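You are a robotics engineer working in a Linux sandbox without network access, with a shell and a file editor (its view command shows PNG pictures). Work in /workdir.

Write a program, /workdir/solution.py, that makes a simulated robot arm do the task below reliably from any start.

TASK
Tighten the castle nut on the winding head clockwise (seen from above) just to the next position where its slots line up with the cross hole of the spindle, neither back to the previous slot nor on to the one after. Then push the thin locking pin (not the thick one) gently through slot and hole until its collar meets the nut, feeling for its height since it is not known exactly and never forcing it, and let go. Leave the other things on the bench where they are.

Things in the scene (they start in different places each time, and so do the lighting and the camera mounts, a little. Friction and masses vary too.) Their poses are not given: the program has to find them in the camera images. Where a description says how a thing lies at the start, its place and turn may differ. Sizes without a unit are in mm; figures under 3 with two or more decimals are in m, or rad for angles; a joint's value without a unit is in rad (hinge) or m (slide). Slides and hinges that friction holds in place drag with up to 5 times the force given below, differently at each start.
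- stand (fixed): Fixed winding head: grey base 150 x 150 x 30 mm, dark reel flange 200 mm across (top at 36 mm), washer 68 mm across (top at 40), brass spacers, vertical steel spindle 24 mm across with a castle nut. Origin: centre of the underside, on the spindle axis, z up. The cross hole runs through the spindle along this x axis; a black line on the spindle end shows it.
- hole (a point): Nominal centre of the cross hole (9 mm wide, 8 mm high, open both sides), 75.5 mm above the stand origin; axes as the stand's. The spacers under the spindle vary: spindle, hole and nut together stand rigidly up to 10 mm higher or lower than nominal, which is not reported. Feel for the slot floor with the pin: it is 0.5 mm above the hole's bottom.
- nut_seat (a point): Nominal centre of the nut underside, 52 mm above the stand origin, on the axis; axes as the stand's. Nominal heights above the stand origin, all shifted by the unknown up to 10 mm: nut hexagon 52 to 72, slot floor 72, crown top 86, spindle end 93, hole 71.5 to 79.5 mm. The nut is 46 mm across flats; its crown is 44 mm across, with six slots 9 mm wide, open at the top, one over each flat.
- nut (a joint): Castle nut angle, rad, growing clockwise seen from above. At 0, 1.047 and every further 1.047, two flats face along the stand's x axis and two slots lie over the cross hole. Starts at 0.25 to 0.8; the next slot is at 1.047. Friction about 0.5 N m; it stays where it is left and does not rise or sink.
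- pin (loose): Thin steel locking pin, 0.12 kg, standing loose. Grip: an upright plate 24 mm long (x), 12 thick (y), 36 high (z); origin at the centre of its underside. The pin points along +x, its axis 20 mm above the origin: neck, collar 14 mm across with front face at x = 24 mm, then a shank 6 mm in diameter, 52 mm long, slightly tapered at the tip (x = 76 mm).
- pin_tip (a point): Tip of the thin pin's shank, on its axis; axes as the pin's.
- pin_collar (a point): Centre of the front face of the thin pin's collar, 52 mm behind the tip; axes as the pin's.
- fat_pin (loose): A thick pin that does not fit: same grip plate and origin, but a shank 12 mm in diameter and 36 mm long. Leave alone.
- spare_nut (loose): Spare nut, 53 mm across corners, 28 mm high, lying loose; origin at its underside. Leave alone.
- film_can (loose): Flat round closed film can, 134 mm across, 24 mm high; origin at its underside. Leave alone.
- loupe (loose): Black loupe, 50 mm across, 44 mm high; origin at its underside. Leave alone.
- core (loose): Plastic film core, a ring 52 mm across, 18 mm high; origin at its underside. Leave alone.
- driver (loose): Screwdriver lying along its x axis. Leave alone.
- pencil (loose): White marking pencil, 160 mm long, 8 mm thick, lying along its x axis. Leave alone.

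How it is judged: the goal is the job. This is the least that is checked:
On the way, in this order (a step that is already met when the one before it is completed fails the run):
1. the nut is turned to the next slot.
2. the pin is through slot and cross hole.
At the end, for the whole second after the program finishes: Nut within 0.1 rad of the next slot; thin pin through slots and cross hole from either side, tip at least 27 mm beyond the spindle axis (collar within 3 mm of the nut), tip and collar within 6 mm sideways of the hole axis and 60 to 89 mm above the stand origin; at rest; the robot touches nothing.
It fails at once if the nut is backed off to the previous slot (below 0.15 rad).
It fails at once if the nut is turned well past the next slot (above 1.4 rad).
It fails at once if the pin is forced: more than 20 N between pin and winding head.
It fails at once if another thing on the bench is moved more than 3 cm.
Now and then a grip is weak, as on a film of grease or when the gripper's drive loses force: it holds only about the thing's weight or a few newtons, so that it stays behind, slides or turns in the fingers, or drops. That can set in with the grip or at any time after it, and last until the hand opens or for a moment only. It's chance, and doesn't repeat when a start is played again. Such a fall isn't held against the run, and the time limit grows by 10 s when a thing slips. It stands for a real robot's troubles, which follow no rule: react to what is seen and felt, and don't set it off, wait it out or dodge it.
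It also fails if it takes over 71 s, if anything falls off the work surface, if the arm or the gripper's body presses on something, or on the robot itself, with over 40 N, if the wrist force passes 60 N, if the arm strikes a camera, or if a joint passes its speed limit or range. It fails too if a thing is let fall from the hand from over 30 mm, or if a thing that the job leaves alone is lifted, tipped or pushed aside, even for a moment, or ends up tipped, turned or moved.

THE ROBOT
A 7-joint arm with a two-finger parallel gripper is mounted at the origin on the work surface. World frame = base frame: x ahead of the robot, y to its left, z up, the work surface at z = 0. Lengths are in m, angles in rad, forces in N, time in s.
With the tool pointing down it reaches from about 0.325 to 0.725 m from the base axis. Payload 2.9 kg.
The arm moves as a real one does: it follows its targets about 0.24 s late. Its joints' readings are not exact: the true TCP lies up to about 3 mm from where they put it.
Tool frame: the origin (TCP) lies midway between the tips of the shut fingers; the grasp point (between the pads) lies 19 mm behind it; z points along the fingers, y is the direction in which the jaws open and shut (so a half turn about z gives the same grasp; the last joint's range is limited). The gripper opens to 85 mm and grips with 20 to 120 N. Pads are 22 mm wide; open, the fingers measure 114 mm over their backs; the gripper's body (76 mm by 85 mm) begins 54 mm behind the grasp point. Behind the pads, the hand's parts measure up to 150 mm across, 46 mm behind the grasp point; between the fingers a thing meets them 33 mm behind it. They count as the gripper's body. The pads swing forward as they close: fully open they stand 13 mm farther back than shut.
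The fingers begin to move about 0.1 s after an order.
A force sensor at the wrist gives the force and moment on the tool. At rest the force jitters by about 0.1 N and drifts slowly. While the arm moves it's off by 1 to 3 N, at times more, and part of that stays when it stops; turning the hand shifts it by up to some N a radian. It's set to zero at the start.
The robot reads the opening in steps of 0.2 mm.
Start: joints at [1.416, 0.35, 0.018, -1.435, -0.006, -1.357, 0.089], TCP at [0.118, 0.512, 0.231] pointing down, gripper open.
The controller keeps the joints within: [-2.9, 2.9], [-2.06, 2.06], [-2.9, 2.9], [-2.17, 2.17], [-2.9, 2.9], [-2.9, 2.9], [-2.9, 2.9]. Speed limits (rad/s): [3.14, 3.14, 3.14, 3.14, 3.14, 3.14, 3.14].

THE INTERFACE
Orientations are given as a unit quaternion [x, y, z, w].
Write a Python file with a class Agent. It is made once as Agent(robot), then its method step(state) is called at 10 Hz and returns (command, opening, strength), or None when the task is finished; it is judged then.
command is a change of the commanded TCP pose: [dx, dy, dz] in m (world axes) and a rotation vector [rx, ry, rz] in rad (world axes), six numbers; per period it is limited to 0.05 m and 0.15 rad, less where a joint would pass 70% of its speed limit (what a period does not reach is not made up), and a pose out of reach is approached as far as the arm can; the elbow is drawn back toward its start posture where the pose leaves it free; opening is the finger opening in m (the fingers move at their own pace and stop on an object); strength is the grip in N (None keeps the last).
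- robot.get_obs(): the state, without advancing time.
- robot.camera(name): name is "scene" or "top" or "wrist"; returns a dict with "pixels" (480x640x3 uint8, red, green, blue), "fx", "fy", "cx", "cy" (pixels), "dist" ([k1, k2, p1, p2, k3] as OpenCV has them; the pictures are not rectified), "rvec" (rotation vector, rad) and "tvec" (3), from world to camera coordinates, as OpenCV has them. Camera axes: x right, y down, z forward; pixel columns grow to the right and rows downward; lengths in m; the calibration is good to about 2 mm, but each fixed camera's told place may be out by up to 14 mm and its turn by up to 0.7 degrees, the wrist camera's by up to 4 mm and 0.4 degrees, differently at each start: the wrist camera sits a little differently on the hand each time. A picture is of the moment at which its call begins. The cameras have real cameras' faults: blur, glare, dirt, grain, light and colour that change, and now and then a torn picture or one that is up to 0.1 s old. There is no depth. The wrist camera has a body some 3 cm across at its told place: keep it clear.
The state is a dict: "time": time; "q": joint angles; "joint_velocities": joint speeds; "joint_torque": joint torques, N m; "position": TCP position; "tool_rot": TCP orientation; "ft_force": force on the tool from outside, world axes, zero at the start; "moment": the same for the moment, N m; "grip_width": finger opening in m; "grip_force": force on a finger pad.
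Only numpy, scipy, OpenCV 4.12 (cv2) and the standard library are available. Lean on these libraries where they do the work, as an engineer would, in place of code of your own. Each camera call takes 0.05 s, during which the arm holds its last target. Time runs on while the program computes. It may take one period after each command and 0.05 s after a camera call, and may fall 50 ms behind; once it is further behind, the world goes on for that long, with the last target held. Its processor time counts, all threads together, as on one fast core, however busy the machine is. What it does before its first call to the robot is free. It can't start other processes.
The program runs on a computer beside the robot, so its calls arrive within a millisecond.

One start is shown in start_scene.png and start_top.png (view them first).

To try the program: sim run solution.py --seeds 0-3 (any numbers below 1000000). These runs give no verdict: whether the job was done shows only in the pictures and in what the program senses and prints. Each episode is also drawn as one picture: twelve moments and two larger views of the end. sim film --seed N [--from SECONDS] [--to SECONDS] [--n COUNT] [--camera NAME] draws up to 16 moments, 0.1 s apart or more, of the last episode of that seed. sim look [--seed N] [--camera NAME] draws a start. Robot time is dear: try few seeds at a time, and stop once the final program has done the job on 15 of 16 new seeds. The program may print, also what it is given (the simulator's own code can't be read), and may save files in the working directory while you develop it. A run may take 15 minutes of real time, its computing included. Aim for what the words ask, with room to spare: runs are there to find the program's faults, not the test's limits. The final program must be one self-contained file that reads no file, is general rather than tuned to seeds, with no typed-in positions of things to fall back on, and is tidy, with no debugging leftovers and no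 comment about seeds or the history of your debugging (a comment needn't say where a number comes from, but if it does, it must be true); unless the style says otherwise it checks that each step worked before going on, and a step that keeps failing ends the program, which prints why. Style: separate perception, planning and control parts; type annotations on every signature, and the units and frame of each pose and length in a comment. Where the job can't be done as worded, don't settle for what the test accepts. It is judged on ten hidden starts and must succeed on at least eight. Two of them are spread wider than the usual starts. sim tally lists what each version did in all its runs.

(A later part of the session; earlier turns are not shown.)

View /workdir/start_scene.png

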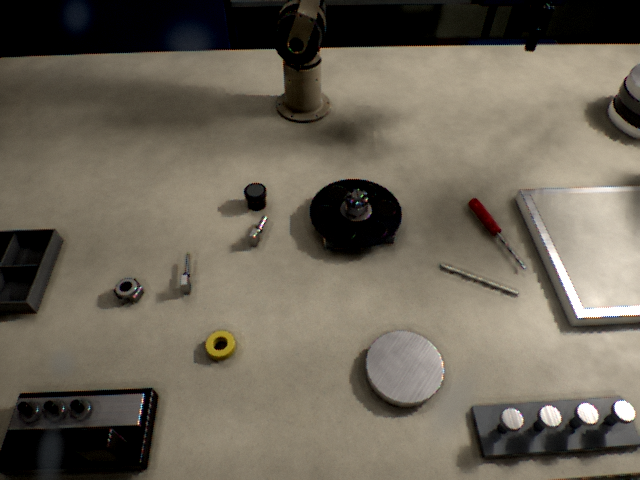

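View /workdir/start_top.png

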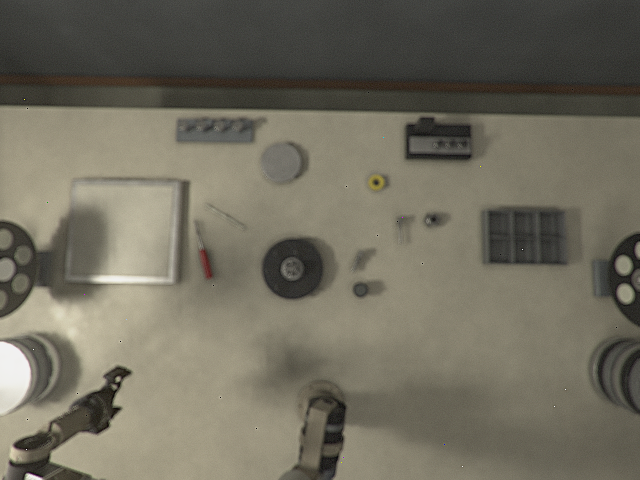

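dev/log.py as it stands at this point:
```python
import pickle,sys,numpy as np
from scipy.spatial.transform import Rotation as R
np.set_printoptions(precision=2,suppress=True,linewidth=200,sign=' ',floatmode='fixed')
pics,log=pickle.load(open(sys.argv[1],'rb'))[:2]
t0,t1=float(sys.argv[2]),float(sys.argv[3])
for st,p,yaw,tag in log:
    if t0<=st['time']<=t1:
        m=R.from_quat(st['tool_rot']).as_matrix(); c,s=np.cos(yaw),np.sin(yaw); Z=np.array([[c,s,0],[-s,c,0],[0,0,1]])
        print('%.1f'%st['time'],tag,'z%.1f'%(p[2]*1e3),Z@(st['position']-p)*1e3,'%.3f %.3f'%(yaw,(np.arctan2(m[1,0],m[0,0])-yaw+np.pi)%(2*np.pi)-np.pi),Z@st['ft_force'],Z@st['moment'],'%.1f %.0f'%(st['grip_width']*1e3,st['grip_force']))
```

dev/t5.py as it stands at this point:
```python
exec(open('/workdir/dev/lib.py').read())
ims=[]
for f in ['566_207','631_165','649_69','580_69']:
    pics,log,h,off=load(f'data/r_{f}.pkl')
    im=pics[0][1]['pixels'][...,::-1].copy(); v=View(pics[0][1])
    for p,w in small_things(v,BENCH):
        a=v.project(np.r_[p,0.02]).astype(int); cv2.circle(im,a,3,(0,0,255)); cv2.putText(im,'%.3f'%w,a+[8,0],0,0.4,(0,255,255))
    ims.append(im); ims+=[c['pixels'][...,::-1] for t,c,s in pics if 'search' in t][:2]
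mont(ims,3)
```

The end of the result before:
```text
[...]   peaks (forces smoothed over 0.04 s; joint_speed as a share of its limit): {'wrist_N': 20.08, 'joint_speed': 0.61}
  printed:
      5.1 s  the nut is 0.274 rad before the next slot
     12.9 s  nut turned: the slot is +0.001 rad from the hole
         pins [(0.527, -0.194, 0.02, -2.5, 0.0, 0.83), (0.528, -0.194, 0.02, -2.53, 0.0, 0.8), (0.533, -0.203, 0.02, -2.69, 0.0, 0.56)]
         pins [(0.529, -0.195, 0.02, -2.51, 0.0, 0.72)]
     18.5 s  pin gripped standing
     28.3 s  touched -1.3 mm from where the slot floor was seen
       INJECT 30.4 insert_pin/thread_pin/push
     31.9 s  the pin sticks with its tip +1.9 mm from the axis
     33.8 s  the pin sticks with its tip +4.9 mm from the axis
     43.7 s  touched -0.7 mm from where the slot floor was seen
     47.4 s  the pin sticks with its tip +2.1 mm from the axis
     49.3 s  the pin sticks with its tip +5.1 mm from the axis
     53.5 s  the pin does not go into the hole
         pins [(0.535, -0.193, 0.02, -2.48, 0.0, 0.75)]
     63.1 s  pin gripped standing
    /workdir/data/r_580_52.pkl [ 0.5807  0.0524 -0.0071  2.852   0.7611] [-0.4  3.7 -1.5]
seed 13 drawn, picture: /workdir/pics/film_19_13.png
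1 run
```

```bash
cd /workdir; ls -t data | head -4; f=$(ls -t data/r_* | sed -n 2p); echo $f; python3 - $f <<'E'
exec(open('/workdir/dev/lib.py').read())
pics,log,h,off=load(sys.argv[1]); ims=[]; last=None
for t,c,s in pics:
    if s['time']>25 and t!=last and 'wrist' in t:
        im=c['pixels'][...,::-1].copy(); cv2.putText(im,'%s %.1f'%(t,s['time']),(5,470),0,.6,(0,255,255)); ims.append(im)
    last=t
mont(ims[:16],4); print(len(ims))
E
python3 dev/log.py data/r_580_52.pkl 29.8 36.5;  python3 dev/log.py data/r_580_52.pkl 45.5 48
```

View /workdir/dev/m.png

```text
r_580_52.pkl
r_631_83.pkl
r_580_69.pkl
r_615_130.pkl
data/r_631_83.pkl
5
29.8 rt_pin/thread_pin/push z56.2 [-0.58 -0.62  0.26] -0.289 0.000 [ 0.84  0.70 -1.47] [ 0.01 -0.00 -0.02] 10.8 71
29.9 rt_pin/thread_pin/push z56.2 [-0.58 -0.62  0.26] -0.289 0.000 [ 0.76  0.72 -1.42] [ 0.01 -0.01 -0.02] 10.8 71
30.0 rt_pin/thread_pin/push z56.2 [-0.59 -0.61  0.26] -0.289 0.000 [ 0.69  0.72 -1.33] [ 0.00  0.00 -0.03] 10.8 71
30.1 rt_pin/thread_pin/push z56.2 [-1.14 -0.62  0.26] -0.289 0.000 [ 0.86  0.72 -1.62] [-0.00 -0.00 -0.02] 10.8 71
30.2 rt_pin/thread_pin/push z56.2 [-1.68 -0.62  0.26] -0.289 0.000 [ 0.77  0.63 -1.36] [ 0.01  0.00 -0.02] 10.8 71
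30.3 rt_pin/thread_pin/push z56.2 [-2.10 -0.54  0.26] -0.289 0.001 [ 0.87  0.70 -1.53] [ 0.01 -0.00 -0.02] 10.8 71
30.4 rt_pin/thread_pin/push z56.2 [-2.40 -0.37  0.26] -0.289 -0.001 [ 0.95  0.67 -1.49] [-0.01  0.01 -0.03] 10.8 71
30.5 rt_pin/thread_pin/push z56.2 [-2.64 -0.11  0.25] -0.289 -0.004 [ 0.61  0.47 -1.63] [-0.06  0.00 -0.04] 10.8 71
30.6 rt_pin/thread_pin/push z56.3 [-2.53  0.33  0.46] -0.289 -0.001 [ 0.83  0.99  0.00] [ 0.01 -0.01 -0.02] 19.9 0
30.7 rt_pin/thread_pin/push z56.3 [-2.71  0.49  0.34] -0.289 0.001 [ 0.80  0.62 -0.01] [ 0.01 -0.00 -0.02] 20.1 0
30.8 rt_pin/thread_pin/push z56.4 [-2.64  0.16  0.25] -0.289 0.001 [ 0.94  0.54 -0.36] [-0.00 -0.00 -0.02] 20.1 0
30.9 rt_pin/thread_pin/push z56.5 [-2.83 -0.20  0.42] -0.289 0.000 [ 0.58  0.69  0.58] [-0.00  0.03 -0.02] 10.0 71
31.0 rt_pin/thread_pin/push z56.7 [-3.25 -0.31  0.14] -0.289 0.001 [-0.32  0.61  2.52] [ 0.02  0.16 -0.02] 10.0 71
31.1 rt_pin/thread_pin/push z56.9 [-2.97 -0.40 -0.07] -0.289 0.000 [-0.58  0.75  2.80] [ 0.01  0.17 -0.02] 10.0 71
31.2 rt_pin/thread_pin/push z57.2 [-2.89 -0.46 -0.27] -0.289 0.000 [-0.72  0.69  2.62] [ 0.01  0.21 -0.02] 10.0 71
31.3 rt_pin/thread_pin/push z57.4 [-2.94 -0.53 -0.47] -0.289 0.000 [-1.25  0.85  2.64] [ 0.01  0.27 -0.02] 10.0 71
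31.4 rt_pin/thread_pin/push z57.6 [-3.07 -0.59 -0.61] -0.289 0.000 [-1.86  0.74  2.01] [ 0.01  0.36 -0.02] 10.0 71
31.5 rt_pin/thread_pin/push z57.7 [-3.22 -0.63 -0.71] -0.289 0.000 [-2.39  0.69  1.59] [ 0.01  0.45 -0.02] 10.0 71
31.6 rt_pin/thread_pin/push z57.7 [ 1.00 -0.66 -0.57] -0.289 0.000 [-2.91  0.57  1.72] [ 0.01  0.60 -0.02] 10.0 71
31.7 n/thread_pin/push/hold z57.7 [ 1.74 -0.68 -0.42] -0.289 0.000 [-3.45  0.79  1.65] [ 0.01  0.73 -0.02] 10.0 71
31.8 n/thread_pin/push/hold z57.7 [ 1.87 -0.72 -0.37] -0.289 0.001 [-2.83  0.71  1.16] [ 0.03  0.64 -0.02] 10.0 71
31.9 n/thread_pin/draw_back z57.9 [ 2.91 -1.01 -0.49] -0.289 0.006 [-3.71  0.95  1.32] [ 0.05  0.76 -0.02] 10.0 71
32.0 n/thread_pin/draw_back z58.0 [ 3.98 -1.23 -0.62] -0.289 0.008 [-3.45  1.18  1.33] [ 0.09  0.78  0.01] 10.0 71
32.1 ead_pin/draw_back/hold z58.0 [ 3.98 -1.09 -0.59] -0.289 0.005 [-1.99  1.13  1.36] [ 0.06  0.51  0.01] 10.0 71
32.2 ead_pin/draw_back/hold z58.0 [ 3.93 -1.01 -0.71] -0.289 0.003 [ 0.73  0.97  1.16] [ 0.07 -0.00  0.02] 10.0 71
32.3 ead_pin/draw_back/hold z58.0 [ 3.89 -0.90 -0.56] -0.289 0.001 [ 2.78  0.96 -1.02] [ 0.03 -0.26 -0.02] 10.0 71
32.4 insert_pin/thread_pin z58.8 [ 3.09 -1.18 -1.21] -0.289 0.001 [ 2.30  1.03 -2.03] [ 0.06 -0.14 -0.00] 10.0 71
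32.5 rt_pin/thread_pin/push z58.8 [ 1.49 -1.23 -1.14] -0.289 -0.001 [ 2.01  1.10 -2.23] [ 0.05 -0.07 -0.01] 10.0 71
32.6 rt_pin/thread_pin/push z58.7 [ 0.35 -1.27 -0.78] -0.289 -0.001 [ 2.33  1.11 -3.75] [ 0.04 -0.03 -0.01] 10.0 71
32.7 rt_pin/thread_pin/push z58.6 [-1.32 -1.54 -0.58] -0.289 -0.001 [ 1.46  0.83 -3.70] [ 0.02  0.04 -0.02] 10.0 71
32.8 rt_pin/thread_pin/push z58.5 [-2.79 -1.65 -0.48] -0.289 -0.001 [ 1.45  0.89 -3.59] [ 0.02  0.04 -0.02] 10.0 71
32.9 rt_pin/thread_pin/push z58.4 [-4.06 -1.83 -0.39] -0.289 -0.001 [ 1.52  1.00 -3.15] [ 0.04  0.05 -0.01] 10.0 71
33.0 rt_pin/thread_pin/push z58.2 [-5.15 -1.93  0.34] -0.289 -0.000 [ 1.45  0.79 -4.76] [ 0.00  0.13 -0.02] 10.0 70
33.1 rt_pin/thread_pin/push z57.9 [-5.51 -1.34  1.33] -0.289 -0.007 [-0.89  0.71 -7.42] [-0.01  0.63 -0.03] 10.0 70
33.2 rt_pin/thread_pin/push z57.6 [-5.30 -0.41  1.84] -0.289 -0.006 [-0.95  0.31 -8.43] [-0.09  0.74 -0.06] 10.0 70
33.3 rt_pin/thread_pin/push z57.3 [-4.64  0.19  1.90] -0.289 -0.003 [-1.29 -0.32 -7.76] [-0.19  0.74 -0.08] 10.0 70
33.4 rt_pin/thread_pin/push z57.1 [-3.93  0.10  1.82] -0.289 -0.002 [-2.14 -0.15 -5.85] [-0.09  0.88 -0.05] 10.0 70
33.5 rt_pin/thread_pin/push z57.1 [ 1.00  0.24  1.43] -0.289 -0.001 [-4.26 -1.07 -3.03] [-0.33  1.18 -0.12] 10.0 71
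33.6 n/thread_pin/push/hold z57.1 [ 1.73  0.17  1.20] -0.289 -0.001 [-5.60 -0.37 -1.01] [-0.19  1.36 -0.07] 10.0 71
33.7 n/thread_pin/push/hold z57.1 [ 1.91  0.17  1.23] -0.289 -0.001 [-4.36 -0.44 -1.00] [-0.20  1.12 -0.09] 10.0 71
33.8 n/thread_pin/draw_back z57.1 [ 2.92  0.21  1.25] -0.289 -0.001 [-4.30 -0.45 -1.08] [-0.21  1.11 -0.08] 10.0 71
33.9 n/thread_pin/draw_back z57.1 [ 3.92  0.25  1.24] -0.289 -0.001 [-4.31 -0.40 -1.02] [-0.21  1.12 -0.09] 10.0 71
34.0 n/thread_pin/draw_back z57.1 [ 4.92  0.30  1.23] -0.289 -0.001 [-4.23 -0.32 -1.01] [-0.20  1.10 -0.08] 10.0 71
34.1 ead_pin/draw_back/hold z57.1 [ 4.89  0.32  1.05] -0.289 -0.001 [-2.63 -0.74  0.73] [-0.26  0.82 -0.10] 10.0 71
34.2 ead_pin/draw_back/hold z57.1 [ 4.85  0.25  0.47] -0.289 -0.001 [-0.40  0.06  2.89] [-0.15  0.25 -0.07] 10.0 71
34.3 ead_pin/draw_back/hold z57.1 [ 4.81  0.10  0.49] -0.289 -0.000 [ 1.11  0.81  2.13] [ 0.03  0.02 -0.02] 10.0 71
34.4 insert_pin/thread_pin z55.5 [ 4.71 -0.21  2.20] -0.289 0.004 [ 4.13  1.38  0.71] [ 0.08 -0.51 -0.02] 10.0 71
34.5 rt_pin/thread_pin/push z55.6 [ 3.38 -1.15  2.09] -0.289 0.007 [ 3.98  2.48  0.38] [ 0.32 -0.47  0.08] 10.0 71
34.6 rt_pin/thread_pin/push z55.8 [ 1.40 -1.20  1.47] -0.289 0.004 [ 3.67  1.46  1.93] [ 0.13 -0.51  0.02] 10.0 71
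34.7 rt_pin/thread_pin/push z56.0 [ 0.29 -1.25  1.17] -0.289 0.003 [ 3.21  1.65  2.23] [ 0.14 -0.47  0.02] 10.0 71
34.8 rt_pin/thread_pin/push z56.2 [-0.62 -1.24  0.98] -0.289 0.002 [ 3.18  1.49  2.17] [ 0.14 -0.47  0.03] 10.0 71
34.9 rt_pin/thread_pin/push z56.4 [-1.61 -1.34  0.81] -0.289 0.002 [ 4.01  1.81  2.10] [ 0.18 -0.56  0.04] 10.0 71
35.0 rt_pin/thread_pin/push z56.6 [-3.55 -1.66  0.55] -0.289 0.001 [ 2.54  1.68  1.95] [ 0.13 -0.41  0.02] 10.0 71
35.1 rt_pin/thread_pin/push z56.8 [-4.63 -1.66  0.39] -0.289 0.001 [ 0.29  1.01  2.32] [-0.01 -0.02 -0.03] 10.0 71
35.2 rt_pin/thread_pin/push z57.1 [-5.51 -1.55  0.03] -0.289 -0.001 [-2.28  0.39  3.81] [-0.09  0.37 -0.04] 10.0 71
35.3 rt_pin/thread_pin/push z57.1 [ 1.00 -0.42 -0.16] -0.289 -0.010 [-4.09 -2.54  6.58] [-0.64  0.68 -0.22] 10.0 72
35.4 n/thread_pin/push/hold z57.1 [ 1.40 -0.05 -0.13] -0.289 -0.008 [-4.58 -1.55  6.16] [-0.42  0.78 -0.15] 10.0 72
35.5 n/thread_pin/push/hold z57.1 [ 1.45  0.03 -0.09] -0.289 -0.008 [-3.81 -1.03  5.58] [-0.34  0.63 -0.14] 10.0 72
35.6 n/thread_pin/draw_back z57.4 [ 2.43  0.16 -0.41] -0.289 -0.009 [-3.05 -1.04  6.16] [-0.35  0.49 -0.14] 10.0 72
35.7 n/thread_pin/draw_back z57.7 [ 3.39  0.14 -0.83] -0.289 -0.009 [-1.75 -0.24  9.39] [-0.22  0.22 -0.10] 10.0 72
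35.8 n/thread_pin/draw_back z58.0 [ 4.37  0.11 -1.11] -0.289 -0.009 [-0.02  0.30  7.80] [-0.10 -0.05 -0.09] 10.0 72
35.9 n/thread_pin/draw_back z58.3 [ 5.36  0.04 -1.38] -0.289 -0.009 [ 0.52  0.50  6.48] [-0.04 -0.13 -0.06] 10.0 72
36.0 n/thread_pin/draw_back z58.6 [ 6.34 -0.02 -1.62] -0.289 -0.010 [ 2.20  0.94  4.26] [ 0.03 -0.35 -0.03] 10.0 72
36.1 n/thread_pin/draw_back z58.8 [ 6.59 -0.97 -1.85] -0.289 0.002 [ 2.67  1.35  3.19] [ 0.11 -0.39  0.01] 10.0 71
36.2 n/thread_pin/draw_back z59.0 [ 4.98 -1.63 -1.97] -0.289 0.000 [ 1.24  0.57  1.03] [ 0.00 -0.20 -0.03] 10.0 71
36.3 n/thread_pin/draw_back z59.0 [ 3.74 -1.49 -1.79] -0.289 0.000 [ 0.75  1.03 -0.75] [-0.01 -0.05 -0.03] 10.0 71
36.4 n/thread_pin/draw_back z58.9 [ 3.36 -1.12 -1.34] -0.289 0.001 [ 1.04  0.98 -2.30] [ 0.00  0.01 -0.03] 10.0 71
45.5 rt_pin/thread_pin/push z57.5 [-0.73 -0.45  0.22] -0.287 -0.000 [ 0.82  0.67 -1.31] [ 0.00 -0.01 -0.02] 10.0 71
45.6 rt_pin/thread_pin/push z57.5 [-1.29 -0.42  0.22] -0.287 -0.000 [ 0.74  0.71 -1.37] [ 0.00 -0.01 -0.02] 10.0 71
45.7 rt_pin/thread_pin/push z57.5 [-1.85 -0.42  0.21] -0.287 -0.000 [ 0.90  0.59 -1.34] [-0.00 -0.00 -0.02] 10.0 71
45.8 rt_pin/thread_pin/push z57.5 [-2.25 -0.40  0.20] -0.287 -0.000 [ 0.97  0.58 -1.38] [-0.00 -0.00 -0.03] 10.0 71
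45.9 rt_pin/thread_pin/push z57.5 [-2.47 -0.38  0.20] -0.287 -0.000 [ 0.89  0.52 -1.25] [-0.01 -0.00 -0.02] 10.0 71
46.0 rt_pin/thread_pin/push z57.5 [-2.59 -0.34  0.19] -0.287 -0.001 [ 0.69  0.51 -1.37] [-0.01  0.00 -0.02] 10.0 71
46.1 rt_pin/thread_pin/push z57.5 [-2.65 -0.29  0.18] -0.287 -0.002 [ 0.93  0.71 -1.33] [-0.01 -0.01 -0.03] 10.0 71
46.2 rt_pin/thread_pin/push z57.5 [-3.43 -0.76  0.19] -0.287 0.000 [ 0.69  0.68 -1.22] [ 0.02  0.04 -0.02] 10.0 71
46.3 rt_pin/thread_pin/push z57.5 [-3.59 -0.66  0.09] -0.287 0.000 [ 0.56  0.64 -2.00] [-0.01  0.05 -0.03] 10.0 71
46.4 rt_pin/thread_pin/push z57.5 [-3.23 -0.66  0.09] -0.287 0.001 [ 0.59  0.98 -1.96] [ 0.00  0.10 -0.02] 10.0 71
46.5 rt_pin/thread_pin/push z57.4 [-2.88 -0.69  0.12] -0.287 0.000 [ 0.61  0.69 -2.34] [ 0.00  0.12 -0.02] 10.0 71
46.6 rt_pin/thread_pin/push z57.4 [-2.81 -0.66  0.18] -0.287 0.000 [ 0.30  1.04 -2.34] [ 0.01  0.16 -0.02] 10.0 71
46.7 rt_pin/thread_pin/push z57.4 [-2.80 -0.67  0.21] -0.287 0.000 [-0.24  0.84 -2.19] [ 0.00  0.20 -0.02] 10.0 71
46.8 rt_pin/thread_pin/push z57.4 [-2.89 -0.56  0.21] -0.287 0.000 [-0.15  0.57 -1.76] [-0.01  0.29 -0.02] 10.0 71
46.9 rt_pin/thread_pin/push z57.4 [-3.15 -0.06  0.21] -0.287 -0.006 [-0.87  0.44 -1.73] [-0.02  0.36 -0.03] 10.0 71
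47.0 rt_pin/thread_pin/push z57.4 [-3.65  0.21  0.12] -0.287 -0.004 [-1.83 -0.70 -0.65] [-0.25  0.50 -0.11] 10.0 71
47.1 rt_pin/thread_pin/push z57.4 [ 1.00  0.07  0.16] -0.287 -0.003 [-2.80 -0.62 -0.22] [-0.17  0.66 -0.07] 10.0 71
47.2 n/thread_pin/push/hold z57.4 [ 1.61  0.05  0.12] -0.287 -0.001 [-3.81 -0.69  0.74] [-0.26  0.81 -0.11] 10.0 71
47.3 n/thread_pin/push/hold z57.4 [ 1.73  0.02  0.14] -0.287 -0.001 [-3.11 -0.82  0.47] [-0.28  0.69 -0.11] 10.0 71
47.4 n/thread_pin/draw_back z57.5 [ 2.74  0.07  0.06] -0.287 -0.001 [-3.16 -0.73  0.51] [-0.26  0.71 -0.11] 10.0 71
47.5 n/thread_pin/draw_back z57.6 [ 3.74  0.10 -0.03] -0.287 -0.000 [-3.44 -0.48  0.52] [-0.21  0.76 -0.09] 10.0 71
47.6 ead_pin/draw_back/hold z57.6 [ 3.73  0.05 -0.35] -0.287 0.001 [-2.22 -0.65  2.13] [-0.21  0.54 -0.09] 10.0 71
47.7 ead_pin/draw_back/hold z57.6 [ 3.70 -0.04 -0.52] -0.287 0.001 [-0.14  0.12  2.20] [-0.06  0.12 -0.05] 10.0 71
47.8 ead_pin/draw_back/hold z57.6 [ 3.66 -0.10 -0.34] -0.287 0.001 [ 1.01  0.32  0.82] [-0.01 -0.03 -0.02] 10.0 71
47.9 insert_pin/thread_pin z58.4 [ 3.55 -0.30 -0.95] -0.287 0.003 [ 2.65  0.81 -0.75] [ 0.02 -0.25 -0.01] 10.0 71
```

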